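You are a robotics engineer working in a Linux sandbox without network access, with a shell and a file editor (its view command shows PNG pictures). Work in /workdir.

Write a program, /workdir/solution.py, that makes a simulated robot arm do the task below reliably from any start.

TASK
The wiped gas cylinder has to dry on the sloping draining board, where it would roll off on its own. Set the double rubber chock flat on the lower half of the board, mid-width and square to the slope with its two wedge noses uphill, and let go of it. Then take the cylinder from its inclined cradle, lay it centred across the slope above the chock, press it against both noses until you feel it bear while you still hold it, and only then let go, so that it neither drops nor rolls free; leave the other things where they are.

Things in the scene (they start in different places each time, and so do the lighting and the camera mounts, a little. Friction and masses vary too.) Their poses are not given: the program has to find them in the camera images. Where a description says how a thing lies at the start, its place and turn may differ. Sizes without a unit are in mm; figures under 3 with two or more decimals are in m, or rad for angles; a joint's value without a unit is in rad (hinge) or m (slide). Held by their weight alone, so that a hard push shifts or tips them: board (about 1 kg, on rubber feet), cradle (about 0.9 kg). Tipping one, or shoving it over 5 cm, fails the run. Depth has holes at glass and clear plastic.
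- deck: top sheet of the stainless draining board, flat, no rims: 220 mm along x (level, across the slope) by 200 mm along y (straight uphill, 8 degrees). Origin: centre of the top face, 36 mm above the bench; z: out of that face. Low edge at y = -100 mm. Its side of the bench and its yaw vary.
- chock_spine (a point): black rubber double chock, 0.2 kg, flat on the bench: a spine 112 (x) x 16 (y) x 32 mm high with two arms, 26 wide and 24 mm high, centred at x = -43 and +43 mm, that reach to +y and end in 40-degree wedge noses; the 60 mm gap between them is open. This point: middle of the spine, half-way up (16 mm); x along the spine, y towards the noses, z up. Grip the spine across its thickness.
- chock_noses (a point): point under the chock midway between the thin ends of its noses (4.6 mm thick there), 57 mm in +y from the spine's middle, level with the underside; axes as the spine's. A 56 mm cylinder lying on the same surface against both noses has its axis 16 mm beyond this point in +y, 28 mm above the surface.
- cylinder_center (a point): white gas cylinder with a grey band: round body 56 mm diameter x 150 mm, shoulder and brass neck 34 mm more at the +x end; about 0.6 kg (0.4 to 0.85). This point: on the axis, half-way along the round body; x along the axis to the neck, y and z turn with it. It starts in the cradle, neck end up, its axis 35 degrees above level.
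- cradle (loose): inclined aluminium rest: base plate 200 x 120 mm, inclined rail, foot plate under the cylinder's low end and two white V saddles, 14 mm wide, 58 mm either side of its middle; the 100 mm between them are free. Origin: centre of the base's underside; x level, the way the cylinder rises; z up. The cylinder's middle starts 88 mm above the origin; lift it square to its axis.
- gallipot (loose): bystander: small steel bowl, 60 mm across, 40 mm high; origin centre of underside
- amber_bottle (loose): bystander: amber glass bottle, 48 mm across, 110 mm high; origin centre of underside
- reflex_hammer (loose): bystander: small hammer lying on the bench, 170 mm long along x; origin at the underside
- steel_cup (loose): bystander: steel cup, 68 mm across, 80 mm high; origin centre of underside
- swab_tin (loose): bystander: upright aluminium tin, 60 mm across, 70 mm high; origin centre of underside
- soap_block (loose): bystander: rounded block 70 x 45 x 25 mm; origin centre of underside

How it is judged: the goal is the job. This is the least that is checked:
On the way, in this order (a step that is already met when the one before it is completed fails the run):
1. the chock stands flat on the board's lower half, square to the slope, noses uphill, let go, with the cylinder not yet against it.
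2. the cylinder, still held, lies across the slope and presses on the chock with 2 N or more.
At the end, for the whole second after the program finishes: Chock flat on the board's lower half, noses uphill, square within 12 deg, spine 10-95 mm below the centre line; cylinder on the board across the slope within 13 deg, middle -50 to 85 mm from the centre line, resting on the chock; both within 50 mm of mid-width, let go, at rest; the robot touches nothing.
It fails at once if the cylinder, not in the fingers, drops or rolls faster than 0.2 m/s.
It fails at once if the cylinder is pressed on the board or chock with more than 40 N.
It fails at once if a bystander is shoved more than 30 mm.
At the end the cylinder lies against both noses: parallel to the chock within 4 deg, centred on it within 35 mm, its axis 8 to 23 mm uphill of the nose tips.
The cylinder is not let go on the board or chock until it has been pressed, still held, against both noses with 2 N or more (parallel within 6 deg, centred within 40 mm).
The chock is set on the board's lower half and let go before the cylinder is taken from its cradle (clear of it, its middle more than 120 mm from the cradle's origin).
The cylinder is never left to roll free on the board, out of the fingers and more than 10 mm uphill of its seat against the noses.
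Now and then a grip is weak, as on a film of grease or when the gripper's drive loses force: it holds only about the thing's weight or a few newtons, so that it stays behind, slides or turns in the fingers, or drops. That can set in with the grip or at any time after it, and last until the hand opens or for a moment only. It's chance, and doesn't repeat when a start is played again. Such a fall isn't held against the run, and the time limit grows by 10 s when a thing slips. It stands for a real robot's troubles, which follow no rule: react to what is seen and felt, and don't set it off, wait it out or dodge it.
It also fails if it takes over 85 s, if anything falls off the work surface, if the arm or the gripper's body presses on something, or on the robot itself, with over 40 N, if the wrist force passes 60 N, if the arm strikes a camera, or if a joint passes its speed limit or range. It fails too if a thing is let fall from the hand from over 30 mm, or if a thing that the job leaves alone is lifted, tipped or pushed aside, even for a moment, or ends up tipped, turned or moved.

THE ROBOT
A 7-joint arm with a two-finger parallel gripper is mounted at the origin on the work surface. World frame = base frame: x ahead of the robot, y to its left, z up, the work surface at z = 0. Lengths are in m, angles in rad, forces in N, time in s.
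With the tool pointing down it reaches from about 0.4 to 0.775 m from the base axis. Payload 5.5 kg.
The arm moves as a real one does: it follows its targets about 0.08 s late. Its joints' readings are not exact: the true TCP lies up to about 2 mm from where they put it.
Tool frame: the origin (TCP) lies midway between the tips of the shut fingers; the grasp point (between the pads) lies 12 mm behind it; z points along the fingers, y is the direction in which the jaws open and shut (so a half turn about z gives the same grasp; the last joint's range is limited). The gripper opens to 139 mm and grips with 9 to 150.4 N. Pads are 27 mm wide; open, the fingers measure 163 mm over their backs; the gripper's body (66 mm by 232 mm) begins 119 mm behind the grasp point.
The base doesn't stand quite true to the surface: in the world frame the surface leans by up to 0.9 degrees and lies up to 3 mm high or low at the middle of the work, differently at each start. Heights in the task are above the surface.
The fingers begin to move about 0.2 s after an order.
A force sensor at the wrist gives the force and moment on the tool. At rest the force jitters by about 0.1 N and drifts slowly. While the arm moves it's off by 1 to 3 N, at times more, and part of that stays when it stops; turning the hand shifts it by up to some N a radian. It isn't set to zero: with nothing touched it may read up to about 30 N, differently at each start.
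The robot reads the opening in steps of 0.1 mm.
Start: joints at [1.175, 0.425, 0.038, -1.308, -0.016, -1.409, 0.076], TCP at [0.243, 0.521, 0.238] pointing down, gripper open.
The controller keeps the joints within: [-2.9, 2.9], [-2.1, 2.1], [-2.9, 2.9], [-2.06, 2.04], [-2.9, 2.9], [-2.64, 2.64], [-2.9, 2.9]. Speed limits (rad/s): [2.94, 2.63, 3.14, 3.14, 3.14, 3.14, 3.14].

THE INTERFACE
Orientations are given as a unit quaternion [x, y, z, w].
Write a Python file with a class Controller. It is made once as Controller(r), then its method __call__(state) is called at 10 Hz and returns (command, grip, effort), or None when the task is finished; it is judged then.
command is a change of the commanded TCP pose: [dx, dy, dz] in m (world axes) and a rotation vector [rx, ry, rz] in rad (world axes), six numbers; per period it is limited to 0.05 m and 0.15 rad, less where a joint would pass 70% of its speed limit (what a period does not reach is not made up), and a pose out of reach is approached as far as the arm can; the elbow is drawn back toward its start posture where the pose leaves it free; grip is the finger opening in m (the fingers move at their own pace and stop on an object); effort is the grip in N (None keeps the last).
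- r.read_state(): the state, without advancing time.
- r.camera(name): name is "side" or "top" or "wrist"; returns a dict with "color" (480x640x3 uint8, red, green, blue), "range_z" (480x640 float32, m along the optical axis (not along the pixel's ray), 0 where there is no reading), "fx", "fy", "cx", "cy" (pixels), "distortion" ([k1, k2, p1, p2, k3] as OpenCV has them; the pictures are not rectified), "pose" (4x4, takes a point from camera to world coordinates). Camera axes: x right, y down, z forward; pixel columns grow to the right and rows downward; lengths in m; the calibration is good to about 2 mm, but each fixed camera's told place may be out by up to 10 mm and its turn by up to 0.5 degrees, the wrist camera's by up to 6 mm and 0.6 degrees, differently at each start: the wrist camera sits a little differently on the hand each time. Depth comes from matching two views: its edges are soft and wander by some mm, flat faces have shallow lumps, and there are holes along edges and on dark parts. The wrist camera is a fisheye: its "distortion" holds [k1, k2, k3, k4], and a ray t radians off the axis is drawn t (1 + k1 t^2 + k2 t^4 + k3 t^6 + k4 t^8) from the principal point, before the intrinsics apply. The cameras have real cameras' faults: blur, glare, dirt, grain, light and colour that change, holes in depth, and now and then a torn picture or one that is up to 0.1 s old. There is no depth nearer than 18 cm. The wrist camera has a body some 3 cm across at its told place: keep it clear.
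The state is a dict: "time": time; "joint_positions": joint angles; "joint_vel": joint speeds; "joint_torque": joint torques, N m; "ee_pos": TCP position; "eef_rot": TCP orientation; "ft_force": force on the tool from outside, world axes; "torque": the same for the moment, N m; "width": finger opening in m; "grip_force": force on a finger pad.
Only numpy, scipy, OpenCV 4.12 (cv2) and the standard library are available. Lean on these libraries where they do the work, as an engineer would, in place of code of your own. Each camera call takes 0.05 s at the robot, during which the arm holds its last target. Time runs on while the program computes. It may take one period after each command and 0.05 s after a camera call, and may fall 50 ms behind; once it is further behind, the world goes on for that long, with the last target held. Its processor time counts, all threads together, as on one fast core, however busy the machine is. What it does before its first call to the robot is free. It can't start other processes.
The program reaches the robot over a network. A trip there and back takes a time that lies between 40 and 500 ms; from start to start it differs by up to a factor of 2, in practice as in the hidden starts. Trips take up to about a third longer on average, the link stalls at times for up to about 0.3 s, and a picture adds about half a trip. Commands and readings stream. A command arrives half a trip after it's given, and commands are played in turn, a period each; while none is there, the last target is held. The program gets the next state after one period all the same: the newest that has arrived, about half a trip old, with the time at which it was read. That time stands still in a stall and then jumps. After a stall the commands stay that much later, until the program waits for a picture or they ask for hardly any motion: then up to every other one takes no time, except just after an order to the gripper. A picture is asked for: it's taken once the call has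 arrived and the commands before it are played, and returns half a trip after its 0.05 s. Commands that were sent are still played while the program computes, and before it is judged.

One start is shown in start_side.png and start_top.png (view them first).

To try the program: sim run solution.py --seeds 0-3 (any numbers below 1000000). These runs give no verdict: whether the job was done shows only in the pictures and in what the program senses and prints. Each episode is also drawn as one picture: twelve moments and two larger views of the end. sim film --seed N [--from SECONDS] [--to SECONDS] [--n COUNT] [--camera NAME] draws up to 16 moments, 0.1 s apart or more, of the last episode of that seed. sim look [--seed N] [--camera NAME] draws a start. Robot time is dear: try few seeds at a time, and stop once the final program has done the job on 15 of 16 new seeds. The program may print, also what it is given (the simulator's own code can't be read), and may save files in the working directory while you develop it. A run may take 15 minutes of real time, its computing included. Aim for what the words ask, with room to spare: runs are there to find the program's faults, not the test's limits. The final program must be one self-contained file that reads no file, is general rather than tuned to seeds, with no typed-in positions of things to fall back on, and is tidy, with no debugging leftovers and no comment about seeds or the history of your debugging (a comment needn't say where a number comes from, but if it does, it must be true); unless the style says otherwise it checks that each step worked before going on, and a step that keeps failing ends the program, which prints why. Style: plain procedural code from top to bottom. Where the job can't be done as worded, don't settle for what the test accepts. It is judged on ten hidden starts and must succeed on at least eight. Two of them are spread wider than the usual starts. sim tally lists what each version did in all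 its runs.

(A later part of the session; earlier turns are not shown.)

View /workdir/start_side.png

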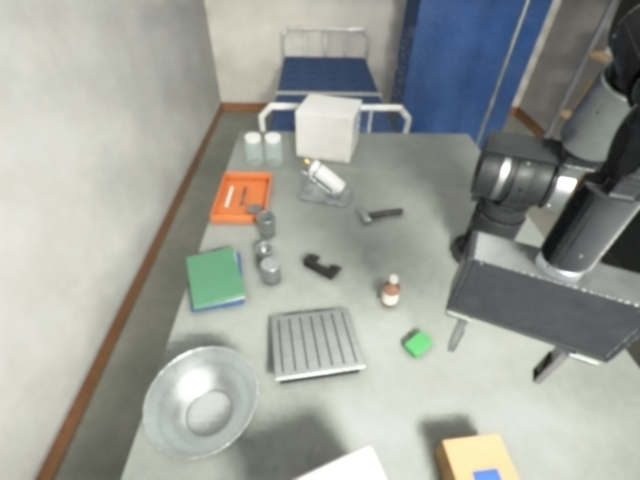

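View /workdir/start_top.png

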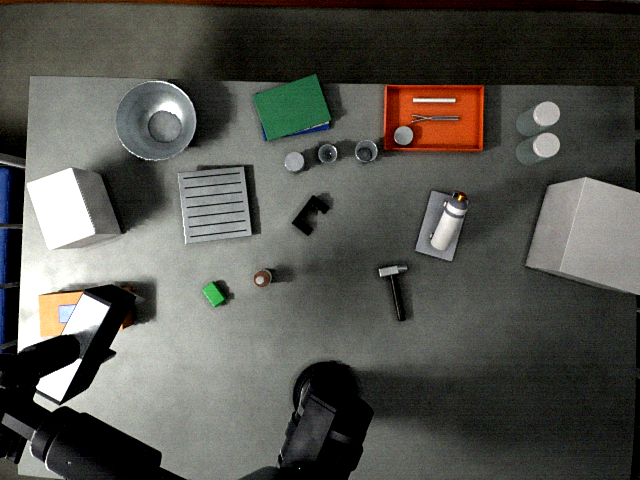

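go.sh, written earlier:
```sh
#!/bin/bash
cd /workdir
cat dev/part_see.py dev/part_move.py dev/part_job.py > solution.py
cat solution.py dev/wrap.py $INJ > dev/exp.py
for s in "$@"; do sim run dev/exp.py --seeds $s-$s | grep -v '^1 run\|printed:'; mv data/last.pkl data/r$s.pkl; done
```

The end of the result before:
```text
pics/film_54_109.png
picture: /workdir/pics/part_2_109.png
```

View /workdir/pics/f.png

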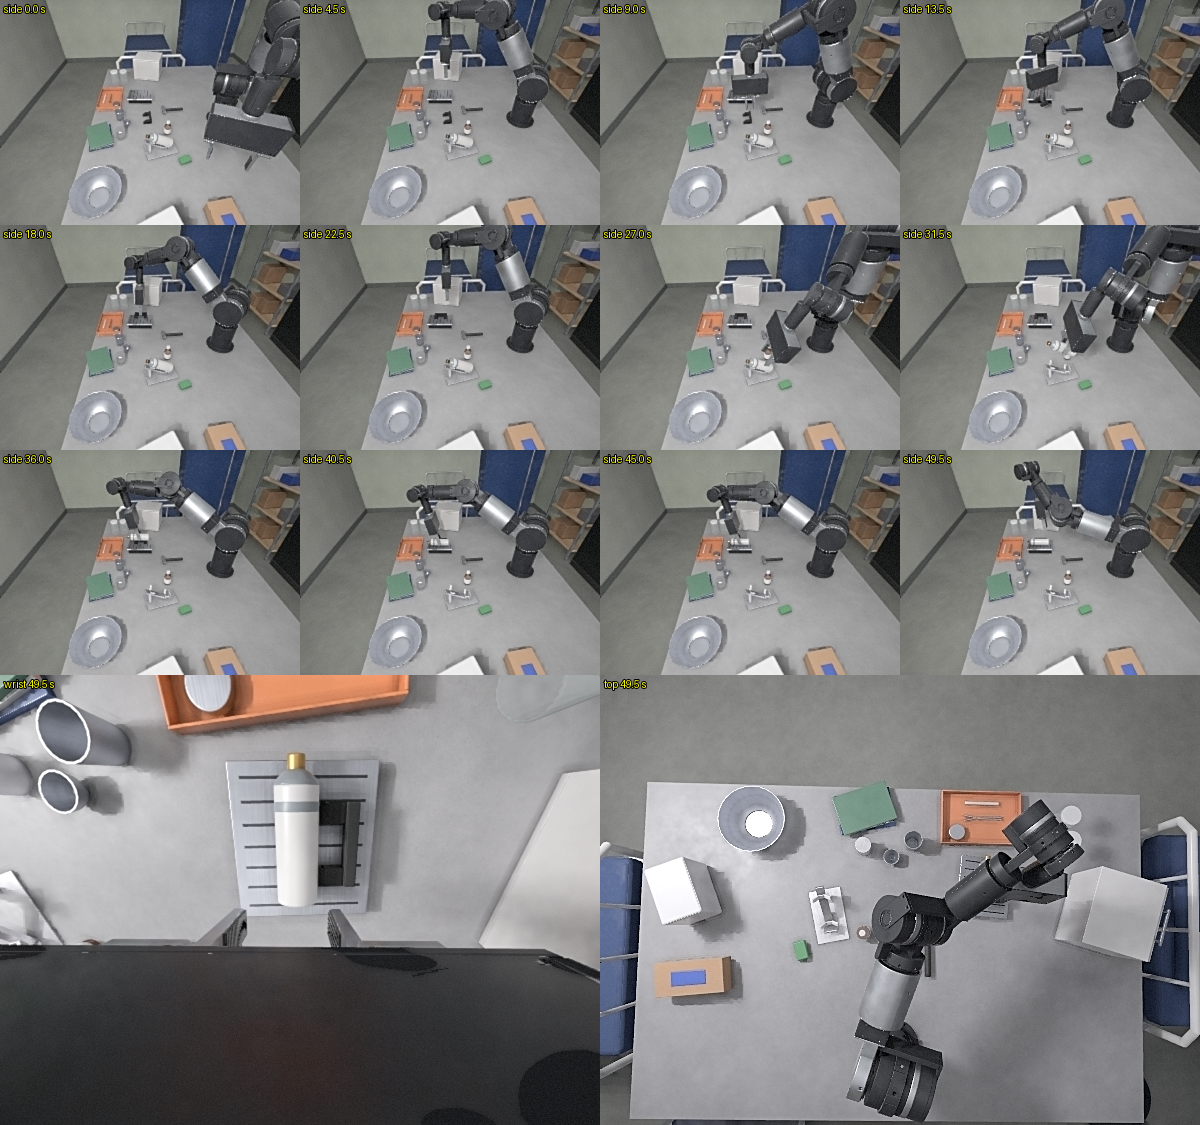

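```bash
cd /workdir && cat dev/part_move.py dev/part_job.py; cat dev/go.sh dev/ed.py
```

```bash
cd /workdir && cat dev/part_see.py; cat dev/show.py dev/t9.py dev/wrap.py
```

```text


# ---------------------------------------------------------------- moving

def step(bot, pos, rot):
    """Command one period's motion, and notice if the fingers have lost what they held."""
    command = np.r_[pos - bot.pos, (rot * bot.rot.inv()).as_rotvec()]
    bot.pos, bot.rot = pos, rot
    before = bot.state["time"]
    yield command, bot.opening, bot.effort
    bot.fresh = bot.state["time"] > before + 0.05
    if bot.state["width"] < bot.held_width - 0.004:
        bot.held_width = 0.0
        raise Slipped


def wait(bot, seconds):
    for _ in range(round(seconds / PERIOD)):
        yield from step(bot, bot.pos, bot.rot)


def settle(bot):
    """Wait until the arm stands still at its target. If it never gets there, start from where it is."""
    still = 0
    for _ in range(25):
        before = bot.state["ee_pos"]
        yield from wait(bot, PERIOD)
        if not bot.fresh:
            continue
        still = still + 1 if np.linalg.norm(bot.state["ee_pos"] - before) < 0.0006 else 0
        behind = np.linalg.norm(bot.state["ee_pos"] - bot.pos)
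        turn = (Rotation.from_quat(bot.state["eef_rot"]) * bot.rot.inv()).magnitude()
        if still and behind < 0.002 and turn < 0.008:
            return True
        if still == 7:
            break
    bot.pos, bot.rot = bot.state["ee_pos"].copy(), Rotation.from_quat(bot.state["eef_rot"])
    return False


def hand(x, z=UP):
    """The hand's orientation with its x axis along `x`, its fingers pointing against `z`."""
    return Rotation.from_matrix(frame(None, x, -z).axes)


def hand_pose(thing, end, hold, above=0.0):
    """The hand's pose that has a held thing at (or above) a frame, hand's x along `end` times its x."""
    c, s = np.cos(hold[2]), np.sin(hold[2])
    x, z = c * end * thing.x - s * thing.z, s * end * thing.x + c * thing.z
    return thing.origin + above * thing.z - hold[0] * x - hold[1] * z, hand(x, z)


def twist(pos, x):
    return wrap(heading(x) - heading(pos))


def forward_end(thing):
    """+1 or -1: the end of a thing's x axis that points away from the robot."""
    return 1 if abs(twist(thing.origin, thing.x)) < np.pi / 2 else -1


def forward_yaw(xy, yaw):
    return yaw if abs(twist(xy, level(yaw))) < np.pi / 2 else yaw + np.pi


def elbow_overrun(pos, rot):
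    """How far, in rad, a pose would take the elbow out of its range with the arm in its usual posture."""
    def error(v):
        tip, axes = np.zeros(3), np.eye(3)
        for turn, link in zip(Rotation.from_rotvec(JOINT_AXES * np.insert(v, 2, 0)[:, None]).as_matrix(), LINKS):
            axes = axes @ turn
            tip = tip + axes @ link
        return np.r_[tip - pos, axes[:, 2] - fingers]

    fingers = rot.apply(UP)
    fit = least_squares(error, [heading(pos), 0.4, -1.5, 0, -1.2], method="lm", max_nfev=120)
    bend = -fit.x[2]
    return abs(bend - np.clip(bend, *ELBOW_BENDS)) + 10 * np.linalg.norm(fit.fun) * (fit.cost > 1e-8)


def split_pose(pos, rot):
    """A pose as radius, heading, height, the hand's twist and its tilt."""
    axis = np.cross(-UP, rot.apply(UP))
    tilt = axis / np.sinc(np.arcsin(min(np.linalg.norm(axis), 1)) / np.pi)
    x = (Rotation.from_rotvec(-tilt) * rot).apply([1, 0, 0])
    return np.r_[np.hypot(*pos[:2]), heading(pos), pos[2], twist(pos, x), tilt]


def join_pose(v):
    rot = Rotation.from_rotvec(v[4:]) * Rotation.from_euler("z", v[1] + v[3]) * HAND_DOWN
    return v[0] * level(v[1]) + v[2] * UP, rot


def move(bot, pos, rot=None, speed=0.3, bow=None):
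    """Move smoothly to a pose: straight, or swung about the base and bowed outward by `bow`."""
    start, a = bot.pos, split_pose(bot.pos, bot.rot)
    change = split_pose(pos, bot.rot if rot is None else rot) - a
    distance = np.linalg.norm(pos - start)
    turn = max(abs(change[3]), np.linalg.norm([change[1] + change[3], *change[4:]]))
    seconds = max(1.5 * distance / speed, 1.1 * turn, np.sqrt(6 * distance), np.sqrt(1.5 * turn))
    for u in np.linspace(0, 1, int(seconds / PERIOD) + 2)[1:]:
        u = u * u * (3 - 2 * u)
        swung, turned = join_pose(a + u * change)
        if bow is None:
            yield from step(bot, start + u * (pos - start), turned)
        else:
            yield from step(bot, swung + 4 * u * (1 - u) * bow * level(heading(swung)), turned)


def reach(bot, pos, rot, speed=0.3):
    """Move straight to a pose and make sure that the arm is there."""
    for _ in range(3):
        if np.linalg.norm(pos - bot.pos) > 1e-6 or (rot * bot.rot.inv()).magnitude() > 1e-6:
            yield from move(bot, pos, rot, speed)
        if (yield from settle(bot)):
            return
    raise GiveUp(f"the arm does not reach {np.round(pos, 3)}")


def travel(bot, xy, rot, z):
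    """Rise to height z, or at least to the travelling height, then swing over a place."""
    if bot.pos[2] < min(z, TRAVEL_Z) - 0.01:
        yield from move(bot, np.r_[bot.pos[:2], min(z, TRAVEL_Z)])
    yield from move(bot, np.r_[xy[:2], z], rot, speed=0.45, bow=0.0)


def clear_height(relief, start, goal):
    """The TCP height at which the chock and the hand clear everything on the swing between two places."""
    radii = np.linspace(np.hypot(*start[:2]), np.hypot(*goal[:2]), 15)
    way = radii[:, None] * np.array([level(a) for a in np.linspace(heading(start), heading(goal), 15)])
    tall = relief[relief[:, 2] > 0.02]
    gap = np.linalg.norm(tall[:, None, :2] - way[:, :2], axis=2).min(axis=1)
    needed = np.r_[tall[gap < 0.115, 2] + 0.045, tall[gap < 0.155, 2] - 0.09, np.full(5, 0.10)]
    return min(np.sort(needed)[-5], TRAVEL_Z)


def free_lane(relief, start, goal):
    """The bow of a long swing that leaves least under the cylinder, should it fall."""
    sweep = heading(goal) - heading(start)
    if abs(sweep) < 0.6:
        return 0.0
    share = (heading(relief.T) - heading(start)) / sweep
    radii = np.hypot(*relief[(abs(share - 0.5) < 0.28) & (relief[:, 2] > 0.018), :2].T)
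    lane = min(np.arange(0.52, 0.65, 0.02), key=lambda r: np.sum(abs(radii - r - 0.017) < 0.125))
    return lane - (np.hypot(*start[:2]) + np.hypot(*goal[:2])) / 2


def look_at(bot, xy, yaw, z):
    """Hold the wrist camera over a place, with the TCP at height z."""
    spot = xy[:2] - 0.065 * level(yaw)[:2]
    spot = unit(spot) * np.clip(np.linalg.norm(spot), 0.41, 0.73)
    yaw = heading(spot) + np.clip(twist(spot, level(yaw)), -MAX_TWIST, MAX_TWIST)
    yield from travel(bot, spot, hand(level(yaw)), z)
    yield from settle(bot)


def release(bot, opening):
    """Open the fingers and wait until they are there."""
    bot.opening, bot.held_width = opening, 0.0
    yield from wait(bot, 0.4)
    for _ in range(20):
        if abs(bot.state["width"] - opening) < 0.004:
            return
        yield from wait(bot, PERIOD)
    raise GiveUp("the fingers do not open")


def grasp(bot, width, effort):
    """Shut the fingers on a thing of known width."""
    bot.opening, bot.effort = 0.0, effort
    for _ in range(20):
        before = bot.state["width"]
        yield from wait(bot, PERIOD)
        if bot.fresh and before < width + 0.004 and abs(bot.state["width"] - before) < 0.002:
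            break
    if abs(bot.state["width"] - width) > 0.004:
        raise Slipped
    bot.held_width = bot.state["width"]


# ---------------------------------------------------------------- feeling

def wrench(bot):
    return np.r_[bot.state["ft_force"], bot.state["torque"]]


def tare(bot):
    """Take the force and moment at rest as zero."""
    readings = []
    for _ in range(3):
        yield from wait(bot, PERIOD)
        readings.append(wrench(bot))
    bot.zero = np.mean(readings, axis=0)


def felt(bot):
    return (wrench(bot) - bot.zero)[:3]


def creep(bot, direction, speed, distance, force):
    """Move slowly until a force resists. The arm is stiff, so it holds while no readings arrive."""
    start = bot.pos
    while (bot.pos - start) @ direction < distance:
        yield from step(bot, bot.pos + direction * speed * PERIOD * bot.fresh, bot.rot)
        if -felt(bot) @ direction > force:
            return True
    return False


def touch_down(bot, normal, gap, speed):
    """Lower the held thing, slowing for the last of the expected gap. Gives the TCP's place at the touch, or None."""
    yield from tare(bot)
    if (yield from creep(bot, -normal, 0.009, gap - 0.0035, 2.5)):
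        back = 0.002
    elif (yield from creep(bot, -normal, speed, 0.018, 1.8)):
        back = 0.3 * speed
    else:
        return None
    touch = bot.state["ee_pos"]
    yield from step(bot, bot.pos + back * normal, bot.rot)
    return touch


def lift_off(bot, normal, touch, gap):
    """Raise the held thing until it hangs a gap above where it touched. True if it hangs free."""
    yield from step(bot, bot.pos + (gap - (bot.pos - touch) @ normal) * normal, bot.rot)
    yield from wait(bot, 0.3)
    for n in range(20):
        if (bot.state["ee_pos"] - touch) @ normal > 0.7 * gap and felt(bot) @ normal < 2.0:
            return True
        yield from step(bot, bot.pos + 0.00015 * normal * (bot.fresh and n > 2), bot.rot)
    return False


def bear_down(bot, normal):
    """Press along a normal until the force has stood for a moment. Gives the mean wrench, or None."""
    loads = []
    for _ in range(40):
        lack = PRESS - felt(bot) @ normal
        yield from step(bot, bot.pos - 1.5e-5 * lack * normal * bot.fresh, bot.rot)
        if felt(bot) @ normal > 0.6 * PRESS and bot.fresh:
            loads.append(wrench(bot) - bot.zero)
        if len(loads) == 4:
            return np.mean(loads, axis=0)
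    return None


# ---------------------------------------------------------------- the job

def find(bot, name, guesses, shapes, measure, z, deck=None):
    """Look at each guessed (xy, yaw) with the wrist camera; failing that, search the bench anew."""
    for search_anew in (False, True):
        if search_anew:
            yield from travel(bot, *bot.home, bot.home[0][2])
            yield from settle(bot)
            guesses = likely_places(survey(bot, deck), shapes, 3)
        for xy, yaw in guesses:
            yield from look_at(bot, xy, yaw, z)
            for _ in range(2):
                found = measure(wrist_points(bot), xy, deck)
                if found is not None:
                    return found
    raise GiveUp(f"the {name} cannot be found")


def likely_places(relief, shapes, count):
    places = [place for shape in shapes for place in search(relief, shape, WORK_CENTRE, WORK_SPAN, count)]
    return [(xy, forward_yaw(xy, yaw)) for _, xy, yaw in sorted(places, key=lambda place: place[0])[:count]]


def place_of(thing):
    return [(thing.origin[:2], forward_yaw(thing.origin, heading(thing.x)))]


def find_chock(bot, guesses, deck):
    return (yield from find(bot, "chock, standing flat,", guesses, [chock_shape], measure_chock, TRAVEL_Z, deck))


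def find_cylinder(bot, guesses, deck):
    """The cylinder once it lies still under the camera, with the points seen around it."""
    for _ in range(8):
        first = yield from find(bot, "cylinder", guesses, [cradled_shape, lying_shape], measure_cylinder, 0.24, deck)
        points = wrist_points(bot)
        cylinder, area = fit_cylinder(points, first)
        still = area > 5000 and np.linalg.norm(local(first, cylinder.origin)[1:]) < 0.002
        if still and np.linalg.norm(cylinder.origin[:2] - bot.pos[:2]) < 0.16:
            near = points[np.linalg.norm(points - cylinder.origin, axis=1) < 0.11]
            x, y, z = local(cylinder, near).T
            cylinder.others = near[outline_distance(x, np.hypot(y, z)) > 0.006]
            return cylinder
        guesses = place_of(first)
    raise GiveUp("the cylinder does not come to rest within reach")


def here(bot):
    """Where the hand is, as a guess at where a thing that it let go of lies."""
    return [(bot.state["ee_pos"][:2], heading(hand_frame(bot).x))]


def chock_site(bot, deck):
    """The chock's place on the lower half of the deck, as low as leaves room for the gripper's body."""
    for y in (-0.058, -0.045, -0.032):
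        site = frame(world(deck, [0, y, 0]), deck.x, deck.z)
        p = local(site, bot.relief)
        if np.sum((abs(p[:, 0]) < 0.055) & (abs(p[:, 1]) < 0.136) & (p[:, 2] > 0.125) & (p[:, 2] < 0.3)) < 10:
            break
    return site


def chock_end(xy, yaw, site):
    """+1 or -1: which way round to grip the chock, so that the wrist's range allows the turn.

    The hand may fall a little short at the pick: the closing jaws turn the chock square to them.
    """
    def overrun(end):
        pick, place = twist(xy, end * level(yaw)), twist(site.origin, end * site.x)
        return abs(pick) > MAX_TWIST + 0.17, max(abs(place), MAX_TWIST), abs(pick - place) + abs(place)
    return min((1, -1), key=overrun)


def within_twist(thing, end):
    """A frame turned about its z axis as far as the wrist's range demands."""
    wanted = twist(thing.origin, end * thing.x)
    return frame(thing.origin, thing.axes @ level(np.clip(wanted, -MAX_TWIST, MAX_TWIST) - wanted), thing.z)


def chock_is_set(chock, deck, slack=1.0):
    x, y, z = local(deck, chock.origin)
    square = abs(wrap(heading(chock.x) - heading(deck.x))) < np.radians(4) * slack
    return square and abs(x) < 0.016 * slack and abs(y + 0.05) < 0.022 + 0.008 * slack and abs(z) < 0.006


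def hover_over(bot, pos, rot, normal):
    """Line the hand up over a pose without coming nearer to it than 12 mm. Gives the gap."""
    gap = (bot.pos - pos) @ normal
    if np.linalg.norm(pos + gap * normal - bot.pos) > 0.003 or (rot * bot.rot.inv()).magnitude() > 0.008:
        gap = max(gap, 0.012)
        yield from reach(bot, pos + gap * normal, rot, speed=0.05)
    return gap


def carry_chock(bot, chock, site):
    """Pick the chock up by its spine, set it down at the site and let go."""
    end = chock_end(chock.origin, heading(chock.x), site)
    chock, site = within_twist(chock, end), within_twist(site, end)

    bot.opening = CHOCK_OPEN
    pos, rot = hand_pose(chock, end, CHOCK_HOLD)
    yield from move(bot, np.r_[pos[:2], TRAVEL_Z - 0.02], rot)
    yield from reach(bot, pos + 0.035 * chock.z, rot)
    yield from reach(bot, pos, rot, speed=0.08)
    yield from grasp(bot, 0.016, CHOCK_EFFORT)

    pos, rot = hand_pose(site, end, CHOCK_HOLD)
    yield from move(bot, bot.pos + 0.012 * chock.z, speed=0.05)
    yield from travel(bot, pos, rot, clear_height(bot.relief, bot.pos, pos))
    yield from settle(bot)
    yield from reach(bot, *hand_pose(site, end, see_chock_hold(bot), 0.02), speed=0.15)
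    bot.effort = CHOCK_LIGHT
    pos, rot = hand_pose(site, end, see_chock_hold(bot))
    gap = yield from hover_over(bot, pos, rot, site.z)
    if (yield from touch_down(bot, site.z, gap, 0.004)) is None:
        print("the chock was not felt to touch the board")
    yield from release(bot, CHOCK_OPEN)


def set_chock(bot, chock, deck):
    """Move the chock until the camera finds it standing as it should."""
    site = chock_site(bot, deck)
    for _ in range(5):
        try:
            yield from carry_chock(bot, chock, site)
        except Slipped:
            print("the chock slipped from the fingers")
            yield from release(bot, CHOCK_OPEN)
        chock = yield from find_chock(bot, here(bot), deck)
        if chock_is_set(chock, deck):
            return chock
        print("the chock is not in its place yet")
    raise GiveUp("the chock could not be set on the board")


def bed_pose(chock, deck, hold, above):
    """The hand's pose that has the cylinder over its bed: centred on the chock, just uphill of the noses."""
    end = forward_end(chock)
    aside = hold[0] * np.cos(hold[2]) + hold[1] * np.sin(hold[2])
    aside -= np.clip(aside, -0.01, 0.01)  # the lower finger must stay between the chock's arms
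    spot = world(chock, [end * aside, SEAT + 0.005, 0])
    bed = frame_on(plane_of(deck), spot, heading(chock.x))
    return hand_pose(bed, end, hold, RADIUS + above)


def choose_grip(bot, cylinder, chock, deck):
    """The squarest grip on the cylinder that is clear of other things and within reach at both ends.

    Gives the cylinder's frame rolled to face the hand, and the hold.
    """
    end = forward_end(cylinder)
    tall = bot.relief[(bot.relief[:, 2] > 0.09) & (bot.relief[:, 2] < 0.235)]
    grips = list(product(end * np.array([0, 0.15, 0.3, 0.45]), (0, -0.18, 0.18, -0.26, 0.26, -0.35, 0.35)))
    grips.sort(key=lambda grip: 1.5 * abs(grip[0]) + abs(grip[1]))
    for depth, along in product((0.016, 0.008), (0, -0.022, 0.022)):
        options = []
        for pitch, roll in grips:
            rolled = frame(cylinder.origin, cylinder.x, cylinder.z * np.cos(roll) + cylinder.y * np.sin(roll))
            hold = np.array([along * np.cos(pitch), depth + along * np.sin(pitch), pitch])
            pos, rot = hand_pose(rolled, end, hold)
            x, y, z = rot.inv().apply(cylinder.others - pos).T
            fingers = (abs(x) < 0.017) & (abs(abs(y) - CYLINDER_OPEN / 2 - 0.005) < 0.010) & (z < 0.004)
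            x, y, z = rot.inv().apply(tall - pos).T
            body = (abs(x) < 0.048) & (abs(y) < 0.131) & (z < -0.116) & (z > -0.3)
            if fingers.sum() < 25 and body.sum() < 15:
                overrun = elbow_overrun(pos, rot) + elbow_overrun(*bed_pose(chock, deck, hold, 0.06))
                if overrun == 0:
                    return rolled, hold
                options.append((overrun, rolled, hold))
        if options:
            return min(options, key=lambda option: option[0])[1:]
    raise GiveUp("there is no room for the fingers around the cylinder")


def take_cylinder(bot, cylinder, chock, deck):
    """Grip the cylinder and lift it, square to its axis. Gives the hold, or None if it had to be put back."""
    end = forward_end(cylinder)
    rolled, planned = choose_grip(bot, cylinder, chock, deck)
    pos, rot = hand_pose(rolled, end, planned)
    bot.opening = CYLINDER_OPEN
    yield from reach(bot, pos + 0.085 * (rolled.z + 0.7 * cylinder.x[2] * cylinder.x), rot)
    closer, area = fit_cylinder(wrist_points(bot), cylinder)  # from here the camera's own errors hardly count
    shift = local(rolled, closer.origin)
    if area > 4000 and np.all(abs(shift) < 0.008):
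        rolled = frame(world(rolled, shift * (0, 1, 1)), closer.x, rolled.z)
    pos, rot = hand_pose(rolled, end, planned)
    yield from reach(bot, pos, rot, speed=0.15)
    yield from grasp(bot, 2 * RADIUS, CYLINDER_EFFORT)
    yield from reach(bot, pos + 0.014 * rolled.z, rot, speed=0.05)

    hold = see_cylinder_hold(bot, end, planned)
    firm = bot.state["grip_force"] > CYLINDER_EFFORT / 2
    if firm and hold is not None and np.all(abs(hold - planned) < (0.008, 0.004, 0.06)):
        yield from move(bot, bot.pos + 0.022 * rolled.z)
        return hold
    print("the grip on the cylinder is weak: putting it back")
    bot.effort = CYLINDER_LIGHT
    gap = 0.0
    if hold is not None and hold[1] > planned[1] - 0.009:
        gap = yield from hover_over(bot, *hand_pose(rolled, end, hold), rolled.z)
    yield from touch_down(bot, rolled.z, gap, 0.003)
    yield from release(bot, CYLINDER_OPEN)
    yield from move(bot, bot.pos + 0.05 * rolled.z)
    return None


def lay_cylinder(bot, end, hold, chock, deck):
    """Lay the held cylinder on the deck just above the noses. Gives the TCP's place as it touches."""
    def look(hold):
        hold = see_cylinder_hold(bot, end, hold)
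        if hold is None or abs(hold[2]) > 0.8:
            yield from wait(bot, 0.5)  # if it has just fallen, the fingers will show it
            raise GiveUp("the cylinder has turned too far in the fingers to be laid down")
        return hold

    pos, rot = bed_pose(chock, deck, hold, 0.1)
    if elbow_overrun(np.r_[pos[:2], TRAVEL_Z - 0.02], rot) == 0:
        pos[2] = TRAVEL_Z - 0.02
    yield from move(bot, np.r_[bot.pos[:2], TRAVEL_Z - 0.01], speed=0.2)
    yield from move(bot, pos, rot, speed=0.32, bow=free_lane(bot.relief, bot.pos, pos))
    yield from settle(bot)
    hold = yield from look(hold)
    yield from reach(bot, *bed_pose(chock, deck, hold, 0.016), speed=0.2)
    bot.effort = CYLINDER_LIGHT
    hold = yield from look(hold)
    gap = yield from hover_over(bot, *bed_pose(chock, deck, hold, 0.0), deck.z)
    touch = yield from touch_down(bot, deck.z, gap, 0.002)
    if touch is None:
        raise GiveUp("the cylinder does not touch the board")
    return touch


def press_cylinder(bot, chock, deck, touch):
    """Press the held cylinder on both noses and ease it down them into its seat. True if both bore.

    Pushed along the deck, the light chock would slide before it bore much. So the cylinder is
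    pressed down on the noses a hair above the deck, which pins the chock, and whatever force is
    felt then is the noses'.
    """
    def height():
        return (bot.state["ee_pos"] - touch) @ deck.z

    uphill = unit(chock.y - chock.y @ deck.z * deck.z)
    for attempt in range(3):
        free = yield from lift_off(bot, deck.z, touch, 0.0018)
        if attempt == 0:
            yield from creep(bot, -uphill, 0.008, 0.004, 3.0)
            if not (yield from creep(bot, -uphill, 0.005, 0.014, 1.0)):
                raise GiveUp("the cylinder does not meet the chock")
        yield from creep(bot, -uphill, 0.005, 0.003 if attempt else 0.001, 8.0)  # squares the chock to it

        load = yield from bear_down(bot, deck.z)
        if not free or load is None or height() < 0.0004:
            print("the cylinder came down on the deck, not on the noses")
            continue
        force, moment = (v @ chock.axes for v in np.split(load, 2))
        lever = local(chock, world(hand_frame(bot), [0, 0, SENSOR_BACK])) - [0, 0, 0.006]
        load_x = -(moment + np.cross(lever, force))[1] / force[2]
        print(f"the noses bear {np.linalg.norm(force):.1f} N, {1000 * load_x:.0f} mm off the chock's middle")
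        if abs(load_x) < 0.027:
            break
    else:
        return False

    # Give way uphill only while the noses are loaded, so that it meets the deck still bearing on them.
    seat = bot.state["ee_pos"] @ uphill + height() / NOSE_SLOPE
    for _ in range(45):
        load = felt(bot) @ deck.z
        to_go = seat - bot.state["ee_pos"] @ uphill
        if load > 0.6 * PRESS and (height() < 0.0001 or to_go < -0.0003):
            break
        give = 0.0001 * (load > (0.7 if to_go > 0.0006 else 1.4) * PRESS and bot.pos @ uphill < seat + 0.0005)
        lower = 0.00008 if load < 1.4 * PRESS else 0.0 if load < 3 * PRESS else -0.0001
        yield from step(bot, bot.pos + (give * uphill - lower * deck.z) * bot.fresh, bot.rot)
    return True


def cylinder_is_seated(cylinder, chock):
    x, y, z = local(chock, cylinder.origin)
    parallel = abs(cylinder.x @ chock.x) > np.cos(np.radians(3.5))
    return parallel and abs(x) < 0.025 and -0.015 < y - SEAT < 0.005 and abs(z - RADIUS) < 0.005


def seat_cylinder(bot, cylinder, chock, deck):
    """Move the cylinder until it has been pressed on the chock and the camera finds it seated."""
    for _ in range(5):
        pressed = False
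        try:
            hold = yield from take_cylinder(bot, cylinder, chock, deck)
            if hold is not None:
                touch = yield from lay_cylinder(bot, forward_end(cylinder), hold, chock, deck)
                pressed = yield from press_cylinder(bot, chock, deck, touch)
                yield from release(bot, CYLINDER_OPEN - 0.006)
        except Slipped:
            print("the cylinder slipped from the fingers")
            yield from release(bot, CYLINDER_OPEN)
        at_board = over_deck(deck, bot.pos, 0.1)
        cylinder = yield from find_cylinder(bot, here(bot), deck)
        if pressed and cylinder_is_seated(cylinder, chock):
            return
        if at_board:
            chock = yield from find_chock(bot, place_of(chock), deck)
            if not chock_is_set(chock, deck, slack=2.2) and not over_deck(deck, cylinder.origin):
                chock = yield from set_chock(bot, chock, deck)
            cylinder = yield from find_cylinder(bot, place_of(cylinder), deck)
    raise GiveUp("the cylinder could not be seated against the chock")


def job(bot):
    calibrate_wrist_camera(bot)
    bot.relief = survey(bot)
    deck = yield from find(bot, "board", likely_places(bot.relief, [board_shape], 1), [board_shape],
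                           measure_board, 0.24)

    beside_board = bot.relief[~over_deck(deck, bot.relief, 0.015)]
    guesses = [(xy, heading(chock_end(xy, yaw, deck) * level(yaw)))
               for _, xy, yaw in search(beside_board, chock_shape, WORK_CENTRE, WORK_SPAN, 2)]
    chock = yield from find_chock(bot, guesses, deck)
    bot.relief = bot.relief[~chock_shape(*local(chock, bot.relief)[:, :2].T)[1]]
    chock = yield from set_chock(bot, chock, deck)

    cylinder = yield from find_cylinder(bot, likely_places(beside_board, [cradled_shape], 1), deck)
    yield from seat_cylinder(bot, cylinder, chock, deck)
    print("done: the cylinder rests against the chock")


class Controller:
    def __init__(self, r):
        state = r.read_state()
        pos, rot = state["ee_pos"].copy(), Rotation.from_quat(state["eef_rot"])
        self.bot = SimpleNamespace(
            r=r, state=state, fresh=True,                       # fresh: the state is a new reading
            pos=pos, rot=rot, home=(pos, rot),                  # the commanded pose, and the first one
            opening=state["width"], effort=None, held_width=0.0,
            zero=np.zeros(6), rays={}, camera_shift=np.zeros(3), relief=None)
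        self.job = job(self.bot)

    def __call__(self, state):
        self.bot.state = state
        try:
            return next(self.job, None)
        except GiveUp as reason:
            print(f"stopped: {reason}")
            return None
#!/bin/bash
cd /workdir
cat dev/part_see.py dev/part_move.py dev/part_job.py > solution.py
cat solution.py dev/wrap.py $INJ > dev/exp.py
for s in "$@"; do sim run dev/exp.py --seeds $s-$s | grep -v '^1 run\|printed:'; mv data/last.pkl data/r$s.pkl; done
def sub(s,a,b):
    assert s.count(a)==1,(s.count(a),a); return s.replace(a,b)
def between(s,a,b,new):
    i=s.index(a); j=s.index(b,i); return s[:i]+new+s[j:]
```

```text
"""Chock a gas cylinder on a sloping draining board.

The top camera finds each thing roughly, the wrist camera measures it, and the wrist force guides
every contact. The job is a generator: each `yield` is one command to the robot.
"""
from itertools import product
from types import SimpleNamespace

import cv2
import numpy as np
from scipy.ndimage import map_coordinates
from scipy.optimize import least_squares
from scipy.spatial.transform import Rotation

cv2.setNumThreads(1)

# The things (m, rad).
SLOPE = np.radians(8.0)
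INCLINE = np.radians(35.0)
RADIUS = 0.028
SEAT = 0.073                # from the chock's spine to the axis of a seated cylinder
NOSE_SLOPE = np.tan(np.radians(40))
CYLINDER_OUTLINE = np.array([(-0.075, 0), (-0.075, RADIUS), (0.076, RADIUS), (0.082, 0.025),
                             (0.089, 0.017), (0.093, 0.011), (0.109, 0.011), (0.109, 0)])

# The robot.
PERIOD = 0.1
PAD_HALF_WIDTH = 0.0135
SENSOR_BACK = 0.285         # force sensor behind the TCP
MAX_TWIST = 2.76            # of the hand against the arm's heading, inside the last joint's range
TRAVEL_Z = 0.21
UP = np.array([0.0, 0.0, 1.0])
HAND_DOWN = Rotation.from_euler("x", np.pi)
# Axes of joints 1 to 6 and the link after each, fitted to the robot's own readings.
JOINT_AXES = np.array([(0, 0, 1), (0, 1, 0), (0, 0, 1), (0, -1, 0), (0, 0, 1), (0, -1, 0)])
LINKS = np.array([(0, 0.0992, 0.3235), (0, 0, 0.467), (0, -0.0761, 0),
                  (0, 0, 0.3825), (0, -0.0598, 0), (0, 0, 0.4477)])
ELBOW_BENDS = (0.35, 2.02)  # the range of the elbow that is used

# The grips: a hold is the thing's origin ahead of and above the TCP, and its pitch in the hand.
CHOCK_HOLD = np.array([0.0, -0.009, 0.0])
CHOCK_OPEN = 0.042
CHOCK_EFFORT = 50.0
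CYLINDER_OPEN = 0.084
CYLINDER_EFFORT = 90.0
# Light grips for setting down: the thing levels itself, and slides in the fingers rather than be jammed.
CHOCK_LIGHT = 10.0
CYLINDER_LIGHT = 16.0
PRESS = 7.0                 # N, on the noses

# Height maps.
CELL = 0.004
WORK_CENTRE = np.array([0.55, 0.0])
WORK_SPAN = np.array([0.38, 0.66])


class GiveUp(Exception):
    """The job cannot be finished; the message says why."""


class Slipped(Exception):
    """The thing has left the fingers."""


# ---------------------------------------------------------------- geometry

def wrap(angle):
    return (angle + np.pi) % (2 * np.pi) - np.pi


def unit(v):
    return v / np.linalg.norm(v)


def heading(v):
    return np.arctan2(v[1], v[0])


def level(yaw):
    return np.array([np.cos(yaw), np.sin(yaw), 0.0])


def frame(origin, x, z):
    """A frame with the given x axis and its z axis as near to `z` as that allows."""
    x = unit(x)
    y = unit(np.cross(z, x))
    z = np.cross(x, y)
    return SimpleNamespace(origin=origin, x=x, y=y, z=z, axes=np.c_[x, y, z])


def local(f, points):
    return (points - f.origin) @ f.axes


def world(f, point):
    return f.origin + f.axes @ point


def fit_plane(points, plane, tolerances):
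    """Tighten z = a x + b y + c onto the points that lie near it."""
    rows = np.c_[points[:, :2], np.ones(len(points))]
    for tolerance in tolerances:
        near = np.abs(rows @ plane - points[:, 2]) < tolerance
        if near.sum() > 100:
            plane = np.linalg.lstsq(rows[near], points[near, 2], rcond=None)[0]
    return plane


def plane_z(plane, xy):
    return xy[..., :2] @ plane[:2] + plane[2]


def plane_of(f):
    return np.r_[-f.z[:2], f.z @ f.origin] / f.z[2]


def frame_on(plane, xy, yaw):
    x = level(yaw)
    x[2] = x[:2] @ plane[:2]
    return frame(np.r_[xy[:2], plane_z(plane, xy)], x, np.r_[-plane[:2], 1.0])


def over_deck(deck, points, margin=0.0):
    offset = (points[..., :2] - deck.origin[:2]) @ deck.axes[:2, :2]
    return np.all(abs(offset) < np.array([0.110, 0.098]) + margin, axis=-1)


def around(points, centre, radius):
    return points[np.linalg.norm(points[:, :2] - centre[:2], axis=1) < radius]


# ---------------------------------------------------------------- shapes, as seen from above
# Each gives the height over (x, y) and the patch in which that height is expected.

def board_shape(x, y):
    deck = (abs(x) < 0.110) & (abs(y) < 0.099)
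    return deck * (0.036 + y * np.tan(SLOPE)), (abs(x) < 0.125) & (abs(y) < 0.115)


def chock_shape(x, y):
    spine = (abs(x) < 0.056) & (abs(y) < 0.008)
    arms = (abs(abs(x) - 0.043) < 0.013) & (y > 0) & (y < 0.057)
    arm_height = np.minimum(0.024, 0.0046 + (0.057 - y) * NOSE_SLOPE)
    return np.where(spine, 0.032, arms * arm_height), (abs(x) < 0.068) & (abs(y - 0.024) < 0.045)


def cradled_shape(x, y):
    arch = np.sqrt(np.maximum(RADIUS**2 - y**2, 0))
    top = np.minimum(0.088 + x * np.tan(INCLINE) + arch / np.cos(INCLINE), 0.155)
    return (arch > 0) * (abs(x) < 0.075) * top, (x > -0.1) & (x < 0.075) & (abs(y) < 0.05)


def lying_shape(x, y):
    arch = np.sqrt(np.maximum(RADIUS**2 - y**2, 0))
    return (arch > 0) * (abs(x) < 0.08) * (RADIUS + arch), (abs(x) < 0.095) & (abs(y) < 0.042)


def outline_distance(along, radial):
    """Distance of points, given along and off the cylinder's axis, from its surface."""
    offset = np.c_[along, radial][:, None] - CYLINDER_OUTLINE[:-1]
    edge = np.diff(CYLINDER_OUTLINE, axis=0)
    share = np.clip(np.sum(offset * edge, axis=2) / np.sum(edge**2, axis=1), 0, 1)
    distance = np.linalg.norm(offset - share[..., None] * edge, axis=2).min(axis=1)
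    inside = radial < np.interp(along, *CYLINDER_OUTLINE[1:-1].T, left=0, right=0)
    return np.where(inside, -distance, distance)


# ---------------------------------------------------------------- seeing

def picture_points(bot, name):
    """World points of one depth picture, with the top camera's holes filled from their rims."""
    shot = bot.r.camera(name)
    bot.state = bot.r.read_state()
    step = 2 if name == "wrist" else 1
    if name not in bot.rays:
        pixels = np.mgrid[0:480:step, 0:640:step][::-1].reshape(2, -1).T.astype(float)
        matrix = np.array([[shot["fx"], 0, shot["cx"]], [0, shot["fy"], shot["cy"]], [0, 0, 1]])
        undistort = cv2.fisheye.undistortPoints if name == "wrist" else cv2.undistortPoints
        flat = undistort(pixels[:, None], matrix, np.asarray(shot["distortion"], float))[:, 0]
        bot.rays[name] = np.c_[flat, np.ones(len(flat))]
    raw = shot["range_z"][::step, ::step]
    depth = raw.copy()
    for size in (5, 15) if name == "top" else ():
        share = cv2.blur((raw > 0).astype(np.float32), (size, size))
        holes = (depth == 0) & (share > 0.1)
        depth[holes] = cv2.blur(raw, (size, size))[holes] / share[holes]
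    seen = depth.ravel() > 0
    points = bot.rays[name][seen] * depth.reshape(-1, 1)[seen]
    return points @ shot["pose"][:3, :3].T + shot["pose"][:3, 3]


def wrist_points(bot):
    """World points from the wrist camera, corrected for how it sits on the hand, less the fingers."""
    points = picture_points(bot, "wrist") + bot.rot.apply(bot.camera_shift)
    x, y, z = bot.rot.inv().apply(points - bot.state["ee_pos"]).T
    return points[(abs(x) > 0.03) | (abs(y) < bot.state["width"] / 2 - 0.005) | (z > 0.02)]


def calibrate_wrist_camera(bot):
    """Find the shift that puts the open fingers, as the camera sees them, where they really are."""
    shifts = []
    for _ in range(3):
        p = bot.rot.inv().apply(picture_points(bot, "wrist") - bot.state["ee_pos"])
        p = p[(abs(p[:, 2] + 0.038) < 0.018) & (abs(p[:, 0]) < 0.03)
              & (abs(abs(p[:, 1]) - bot.state["width"] / 2) < 0.025)]
        corners = []
        for finger in (p[p[:, 1] > 0], p[p[:, 1] < 0]):
            if len(finger) > 50:
                front = np.percentile(finger[:, 0], 85)
                pad = finger[abs(finger[:, 0] - front + 0.012) < 0.007]
                corners.append((front, np.median(pad[:, 1])))
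        if len(corners) == 2:
            shifts.append((PAD_HALF_WIDTH, 0) - np.mean(corners, axis=0))
    if not shifts:
        raise GiveUp("the wrist camera does not show the fingers")
    bot.camera_shift = np.r_[np.nanmedian(shifts, axis=0), 0]


def bench_plane(points):
    low = points[abs(points[:, 2]) < 0.03][::5]
    return fit_plane(low, np.array([0, 0, np.median(low[:, 2])]), (0.015, 0.008, 0.005, 0.005))


def heights(points, bench, deck=None):
    """The points with z measured from the bench, or from the deck where that is under them."""
    height = points[:, 2] - plane_z(bench, points)
    if deck is not None:
        height -= over_deck(deck, points, 0.012) * (plane_z(plane_of(deck), points) - plane_z(deck.bench, points))
    return np.c_[points[:, :2], np.maximum(height, 0)]


def survey(bot, deck=None):
    """Heights over the whole work area, except under the hand, from the top camera."""
    points = np.vstack([picture_points(bot, "top") for _ in range(2)])
    points = points[np.all(abs(points[:, :2] - WORK_CENTRE) < WORK_SPAN, axis=1)]
    points = points[np.linalg.norm(points[:, :2] - bot.pos[:2], axis=1) > 0.14]
    return heights(points, bench_plane(points), deck)


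def search(relief, shape, centre, span, count=1):
    """The best places for a shape in a relief, best first, as (misfit, xy, yaw)."""
    low = centre[:2] - span
    size = tuple((np.ones(2) * 2 * span / CELL).astype(int))
    cells = np.rint((relief[:, :2] - low) / CELL).astype(int)
    inside = np.all((cells >= 0) & (cells < size), axis=1)
    index = np.ravel_multi_index(cells[inside].T, size)
    total, number = (cv2.GaussianBlur(np.bincount(index, w, np.prod(size)).reshape(size), (0, 0), 0.6)
                     for w in (relief[inside, 2], np.ones(len(index))))
    u, v = np.mgrid[-42:43, -42:43] * CELL
    tallest, patch = shape(u, v)
    height = np.minimum(total / (number + 1e-9), 1.3 * tallest.max()).astype(np.float32)
    within = abs(u[:, 0]) <= np.hypot(u, v)[patch].max()
    u, v = u[within][:, within], v[within][:, within]
    yaws = np.radians(np.arange(-180, 180, 10))
    misfit = []
    for c, s in zip(np.cos(yaws), np.sin(yaws)):
        model, patch = (a.astype(np.float32) for a in shape(c * u + s * v, c * v - s * u))
        model = cv2.GaussianBlur(model, (0, 0), 1.0) * patch
        error = (cv2.filter2D(height**2, -1, patch, borderType=cv2.BORDER_CONSTANT)
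                 - 2 * cv2.filter2D(height, -1, model, borderType=cv2.BORDER_CONSTANT))
        misfit.append(1 + error / np.sum(model**2))
    best, turn = np.min(misfit, axis=0), np.argmin(misfit, axis=0)
    found = []
    for _ in range(count):
        i, j = np.unravel_index(best.argmin(), size)
        found.append((best[i, j], low + CELL * np.array([i, j]), yaws[turn[i, j]]))
        best[max(i - 15, 0):i + 16, max(j - 15, 0):j + 16] = np.inf
    return found


def refine(points, shape, guess):
    """Slide and turn a frame in its own plane until the shape fits. Gives (frame, misfit)."""
    model = cv2.GaussianBlur(shape(*np.mgrid[-160:161, -160:161] * 0.001)[0], (0, 0), 2.0)
    p = local(guess, points)
    p = p[shape(p[:, 0], p[:, 1])[1] & (p[:, 2] < model.max() + 0.009)]
    if len(p) < 500:
        return guess, np.inf
    p = p[::len(p) // 4000 + 1]

    def error(v):
        c, s = np.cos(v[2]), np.sin(v[2])
        xy = (p[:, :2] - v[:2]) @ np.array([[c, -s], [s, c]])
        return map_coordinates(model, xy.T * 1000 + 160, order=1) - p[:, 2]

    fit = least_squares(error, np.zeros(3), x_scale=(1, 1, 15), loss="soft_l1", f_scale=0.004, max_nfev=30)
    found = frame(world(guess, np.r_[fit.x[:2], 0]), guess.axes @ level(fit.x[2]), guess.z)
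    return found, np.sum(fit.fun**2) / np.sum((fit.fun + p[:, 2])**2)


def measure_board(points, near, _):
    """The deck's frame, with the bench's plane under it, or None if the board is not there."""
    bench = bench_plane(points)
    _, xy, yaw = search(heights(points, bench), board_shape, near, 0.2)[0]
    base, _ = refine(points, board_shape, frame_on(bench, xy, yaw))
    base, misfit = refine(points, board_shape, base)
    guess = frame(world(base, [0, 0, 0.036]), base.x, base.z - np.tan(SLOPE) * base.y)
    plane = fit_plane(around(points, base.origin, 0.095), plane_of(guess), (0.008, 0.003, 0.002))
    deck = frame_on(plane, base.origin, heading(base.x))
    deck.bench = bench
    if misfit < 0.1 and deck.z @ guess.z > np.cos(np.radians(2.5)):
        return deck
    return None


def measure_chock(points, near, deck):
    """The frame under the spine of a chock standing flat on the bench or deck, or None."""
    bench = bench_plane(points)
    relief = heights(points, bench, deck)
    _, xy, yaw = search(relief[relief[:, 2] < 0.042], chock_shape, near, 0.2)[0]
    if over_deck(deck, xy):
        points, support = points[over_deck(deck, points)], plane_of(deck)
    else:
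        points, support = points[~over_deck(deck, points, 0.008)], bench
    support = fit_plane(around(points, xy, 0.1), support, (0.006, 0.003, 0.002))
    chock, _ = refine(points, chock_shape, frame_on(support, xy, yaw))
    chock, misfit = refine(points, chock_shape, chock)
    return chock if misfit < 0.2 else None


def fit_cylinder(points, guess):
    """Fit the cylinder's surface from a guessed frame. Gives (frame, mm² of it seen from above)."""
    points = points[np.linalg.norm(points - guess.origin, axis=1) < 0.15]

    def posed(v):
        return frame(world(guess, v[:3]), guess.axes @ np.r_[1, v[3:]], UP)

    def error(v, p):
        q = local(posed(v), p)
        return outline_distance(q[:, 0], np.hypot(q[:, 1], q[:, 2]))

    v = np.zeros(5)
    for tolerance in (0.025, 0.012, 0.006, 0.003):
        upper = points[local(posed(v), points)[:, 2] > -0.003]
        near = upper[abs(error(v, upper)) < tolerance]
        if len(near) < 200:
            return guess, 0
        v = least_squares(error, v, args=(near[::len(near) // 700 + 1],), x_scale=(1, 1, 1, 15, 15),
                          loss="soft_l1", f_scale=tolerance / 5, max_nfev=12).x
    on_surface = local(posed(v), near[abs(error(v, near)) < 0.0015])
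    return posed(v), 25 * len(np.unique(np.rint(on_surface[:, :2] / 0.005), axis=0))


def measure_cylinder(points, near, deck):
    """The frame of the cylinder, in its cradle or lying anywhere near, or None."""
    bench = bench_plane(points)
    relief = heights(points, bench, deck)
    _, xy, yaw = search(relief, cradled_shape, near, 0.15)[0]
    cradled = frame(np.r_[xy, plane_z(bench, xy) + 0.088], level(yaw) + np.tan(INCLINE) * UP, UP)
    fits = [fit_cylinder(points, cradled)]
    if fits[0][1] < 6500 or fits[0][0].x[2] < 0.4:
        for _, xy, yaw in search(relief, lying_shape, near, 0.3, 2):
            top = around(points, xy, 0.012)[:, 2]
            if len(top):
                centre = np.r_[xy, np.median(top) - RADIUS]
                fits += [fit_cylinder(points, frame(centre, end * level(yaw), UP)) for end in (1, -1)]
    cylinder, area = max(fits, key=lambda fit: fit[1])
    return cylinder if area > 5000 else None


def hand_frame(bot):
    """Origin at the TCP, x as the tool's, z back along the fingers."""
    axes = Rotation.from_quat(bot.state["eef_rot"]).as_matrix()
    return frame(bot.state["ee_pos"], axes[:, 0], -axes[:, 2])


def see_chock_hold(bot):
    """How the chock lies in the hand, from the top of its spine ahead of the fingers."""
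    p = local(hand_frame(bot), wrist_points(bot))
    p = p[(abs(p[:, 1]) < 0.004) & (p[:, 0] > 0.02) & (p[:, 0] < 0.046) & (abs(p[:, 2] - 0.02) < 0.04)]
    if len(p) < 30:
        return CHOCK_HOLD
    rise, top = least_squares(lambda v: v[0] * p[:, 0] + v[1] - p[:, 2], [0, 0.023],
                              loss="soft_l1", f_scale=0.001).x
    pitch = np.arctan(rise)
    pitch = pitch if 0.07 < abs(pitch) < 0.6 else 0.0
    height = top + (rise - np.tan(pitch)) * 0.033 - 0.032 / np.cos(pitch)
    return np.array([0.0, min(height, CHOCK_HOLD[1] + 0.003), pitch])


def see_cylinder_hold(bot, end, hold):
    """How the cylinder, last held as `hold` with its neck toward `end` (+1 or -1), lies now, or None."""
    for _ in range(2):
        points, grip = wrist_points(bot), hand_frame(bot)
        for pitch in hold[2] + np.array([0, -0.5, 0.4, -1.0]):
            guess = frame(world(grip, [hold[0], 0, hold[1]]),
                          end * grip.axes @ [np.cos(pitch), 0, np.sin(pitch)], UP)
            cylinder, area = fit_cylinder(points, guess)
            centre, axis = local(grip, cylinder.origin), end * cylinder.x @ grip.axes
            if area > 1000 and abs(centre[1]) < 0.004 and abs(axis[1]) < 0.08:
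                seen = np.array([centre[0], centre[2], np.arctan2(axis[2], axis[0])])
                if area > 3200 and end > 0:
                    return seen
                # Without the neck in view, a slide along the axis does not show.
                along = np.array([np.cos(seen[2]), np.sin(seen[2]), 0])
                seen -= (seen - hold) @ along * along
                return seen if np.any(abs(seen - hold) > (0.003, 0.003, 0.04)) else hold
    return None
import pickle,sys,numpy as np
from scipy.spatial.transform import Rotation as Ro
d=pickle.load(open(f'data/r{sys.argv[1]}.pkl','rb')); a,b=map(float,sys.argv[2:4]); k=int(sys.argv[4]) if len(sys.argv)>4 else 1
f=d['chock'] or d['deck']; A=f.axes if f else np.eye(3); o=f.origin if f else 0
z=None
F=lambda v,n=1:' '.join('%6.*f'%(n,x) for x in v)
for i,(st,p,q,op) in enumerate(d['log']):
    if not a<=st['time']<=b: continue
    for j,m in d['marks']:
        if j==i: print('##',m)
    w=np.r_[st['ft_force']@A,st['torque']@A]
    if z is None: z=w
    if i%k==0: print('%.2f c'%st['time'],F((p-o)@A*1000),'| m',F((st['ee_pos']-o)@A*1000),'| F',F((w-z)[:3]),'| T',F((w-z)[3:],2),'| w %.1f g %.0f'%(st['width']*1000,st['grip_force']))
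import pickle,numpy as np,sys,time
sys.path.insert(0,'.')
from solution import *
np.set_printoptions(precision=2,suppress=True,linewidth=200)
AX=np.array([(0,0,1),(0,1,0),(0,0,1),(0,-1,0),(0,0,1),(0,-1,0),(0,0,1)])
LK=np.array([(0,.0992,.3235),(0,0,.467),(0,-.0761,0),(0,0,.3825),(0,-.0598,0),(0,0,.4477),(0,0,0)])
def fk(q):
    R=np.eye(3);p=np.zeros(3)
    for M,l in zip(Rotation.from_rotvec(AX*q[:,None]).as_matrix(),LK): R=R@M;p=p+R@l
    return p,R
def ik(pos,rot,q3=0):
    z=rot.apply(UP)
    def e(v):
        q=np.r_[v[:2],q3,v[2:],0];p,R=fk(q); return np.r_[p-pos,R[:,2]-z]
    f=least_squares(e,[heading(pos),.4,-1.5,0,-1.2],method='lm'); return np.r_[f.x[:2],q3,f.x[2:]] if f.cost<1e-8 else np.full(7,np.nan)
if __name__=='__main__':
  for x,y,yaw in [(.49,.149,-7),(.49,-.149,7),(.546,-.283,-12.6),(.488,.288,10),(.495,-.353,-38),(.45,.2,20),(.46,-.25,0)]:
    c=frame(np.array([x,y,.088]),level(np.radians(yaw))+np.tan(INCLINE)*UP,UP)
    print(x,y,yaw,'r %.2f'%np.hypot(x,y),'roll -.5..0.5')
    for pt in (0,.15,.3,.45):
        print('    ',pt,np.array([ik(*hand_pose(frame(c.origin,c.x,c.z*np.cos(ro)+c.y*np.sin(ro)),1,np.array([0,.016,pt]),0))[3] for ro in(-.5,-.35,-.2,0,.2,.35,.5)]))
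  for x,y,yaw in [(.62,.24,-10),(.616,-.31,3),(.53,.4,-10),(.53,-.36,-10),(.5,-.19,8),(.64,.3,15),(.64,-.3,-15)]:
    c=frame(np.array([x,y,.065]),level(np.radians(yaw)),UP-np.tan(SLOPE)*level(np.radians(yaw+90)))
    print('board',x,y,yaw,*[np.array([ik(*hand_pose(c,1,np.array([0,.016,pt]),ab))[3] for pt in(0,.15,.3,.45)]) for ab in (0,.07,.15)])

import pickle as _pk, traceback as _tb, builtins as _b, os as _os, inspect as _i
np.set_printoptions(precision=3,suppress=True,linewidth=200)
_C=Controller
_S={}
def print(*a):
    s=_S['c']; m='%.1f '%s.c.bot.state['time']+' '.join(map(str,a)); s.marks.append((len(s.log),m)); _b.print(m)
def _spy(name,fmt):
    f=globals()[name]
    if _i.isgeneratorfunction(f):
        def g(*a,**k):
            s=_S['c']; s.marks.append((len(s.log),'> '+name))
            o=yield from f(*a,**k); t=fmt(o,*a)
            if t: print(' .',name,t)
            return o
    else:
        def g(*a,**k):
            o=f(*a,**k); t=fmt(o,*a)
            if t: print(' .',name,t)
            return o
    globals()[name]=g
def _fr(o): return 'None' if o is None else '%s yaw %.1f'%(o.origin,np.degrees(heading(o.x)))
def _keep(k,o):
    if o is not None: _S[k]=o
_spy('measure_board',lambda o,*a:_keep('deck',o) or _fr(o))
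_spy('measure_chock',lambda o,*a:_keep('chock',o) or _fr(o)+('' if o is None or not over_deck(a[2],o.origin) else ' ON DECK %s %.1f'%(local(a[2],o.origin),np.degrees(wrap(heading(o.x)-heading(a[2].x))))))
_spy('measure_cylinder',lambda o,*a:_fr(o)+('' if o is None or not over_deck(a[2],o.origin) else ' VS CHOCK %s %.1f'%(local(_S['chock'],o.origin),np.degrees(np.arcsin(o.x@_S['chock'].y)))))
_spy('see_chock_hold',lambda o,*a:'' if np.all(abs(o-CHOCK_HOLD)<.002) else str(o))
_spy('choose_grip',lambda o,*a:'roll %.2f hold %s'%(np.arcsin(o[0].z@a[1].y),o[1]))
_spy('free_lane',lambda o,*a:'%.3f'%o)
_spy('settle',lambda o,*a:'' if o else 'RESYNC')
_spy('see_cylinder_hold',lambda o,*a:str(o))
for _n in('touch_down','creep','grasp','release','lift_off','press_cylinder','tare','travel'): _spy(_n,lambda *a:'')
class _R:
    def __init__(s,r): s.r=r; s.shots=[]
    def read_state(s): return s.r.read_state()
    def camera(s,n):
        c=s.r.camera(n); s.shots.append((n,s.r.read_state(),c)); return c
def _inject(s,o): return o
class Controller:
    def __init__(s,r):
        s.r=_R(r); s.c=_C(s.r); s.log=[]; s.marks=[]; _S['c']=s; s.weak=False
    def dump(s,full):
        _pk.dump(dict(log=s.log,shots=s.r.shots if full else [],marks=s.marks,deck=_S.get('deck'),chock=_S.get('chock')),open('/workdir/data/last.pkl','wb'))
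    def __call__(s,st):
        try: o=s.c(st)
        except Exception: print(_tb.format_exc()); o=None
        b=s.c.bot
        weak=b.held_width>0 and st['grip_force']<0.8*(b.effort or 0)
        if weak!=s.weak: print(' . grip force',st['grip_force'],'weak',weak); s.weak=weak
        s.log.append((st,b.pos.copy(),b.rot.as_quat(),b.opening))
        if o is None:
            s.dump(True); Q=np.array([l[0]['joint_positions'] for l in s.log]); print(' . q4 %.2f q7 %.2f'%(Q[:,3].min(),abs(Q[:,6]).max()),'max felt %.1f'%_S.get('f',0))
        elif s.marks and np.any(b.zero) and b.effort==CYLINDER_LIGHT and b.held_width and np.linalg.norm(felt(b))>_S.get('f',0) and s.marks[-1][1]!='> tare': _S['f']=np.linalg.norm(felt(b))
        elif len(s.log)%40==0: s.dump(False)
        return o and _inject(s,o)
```

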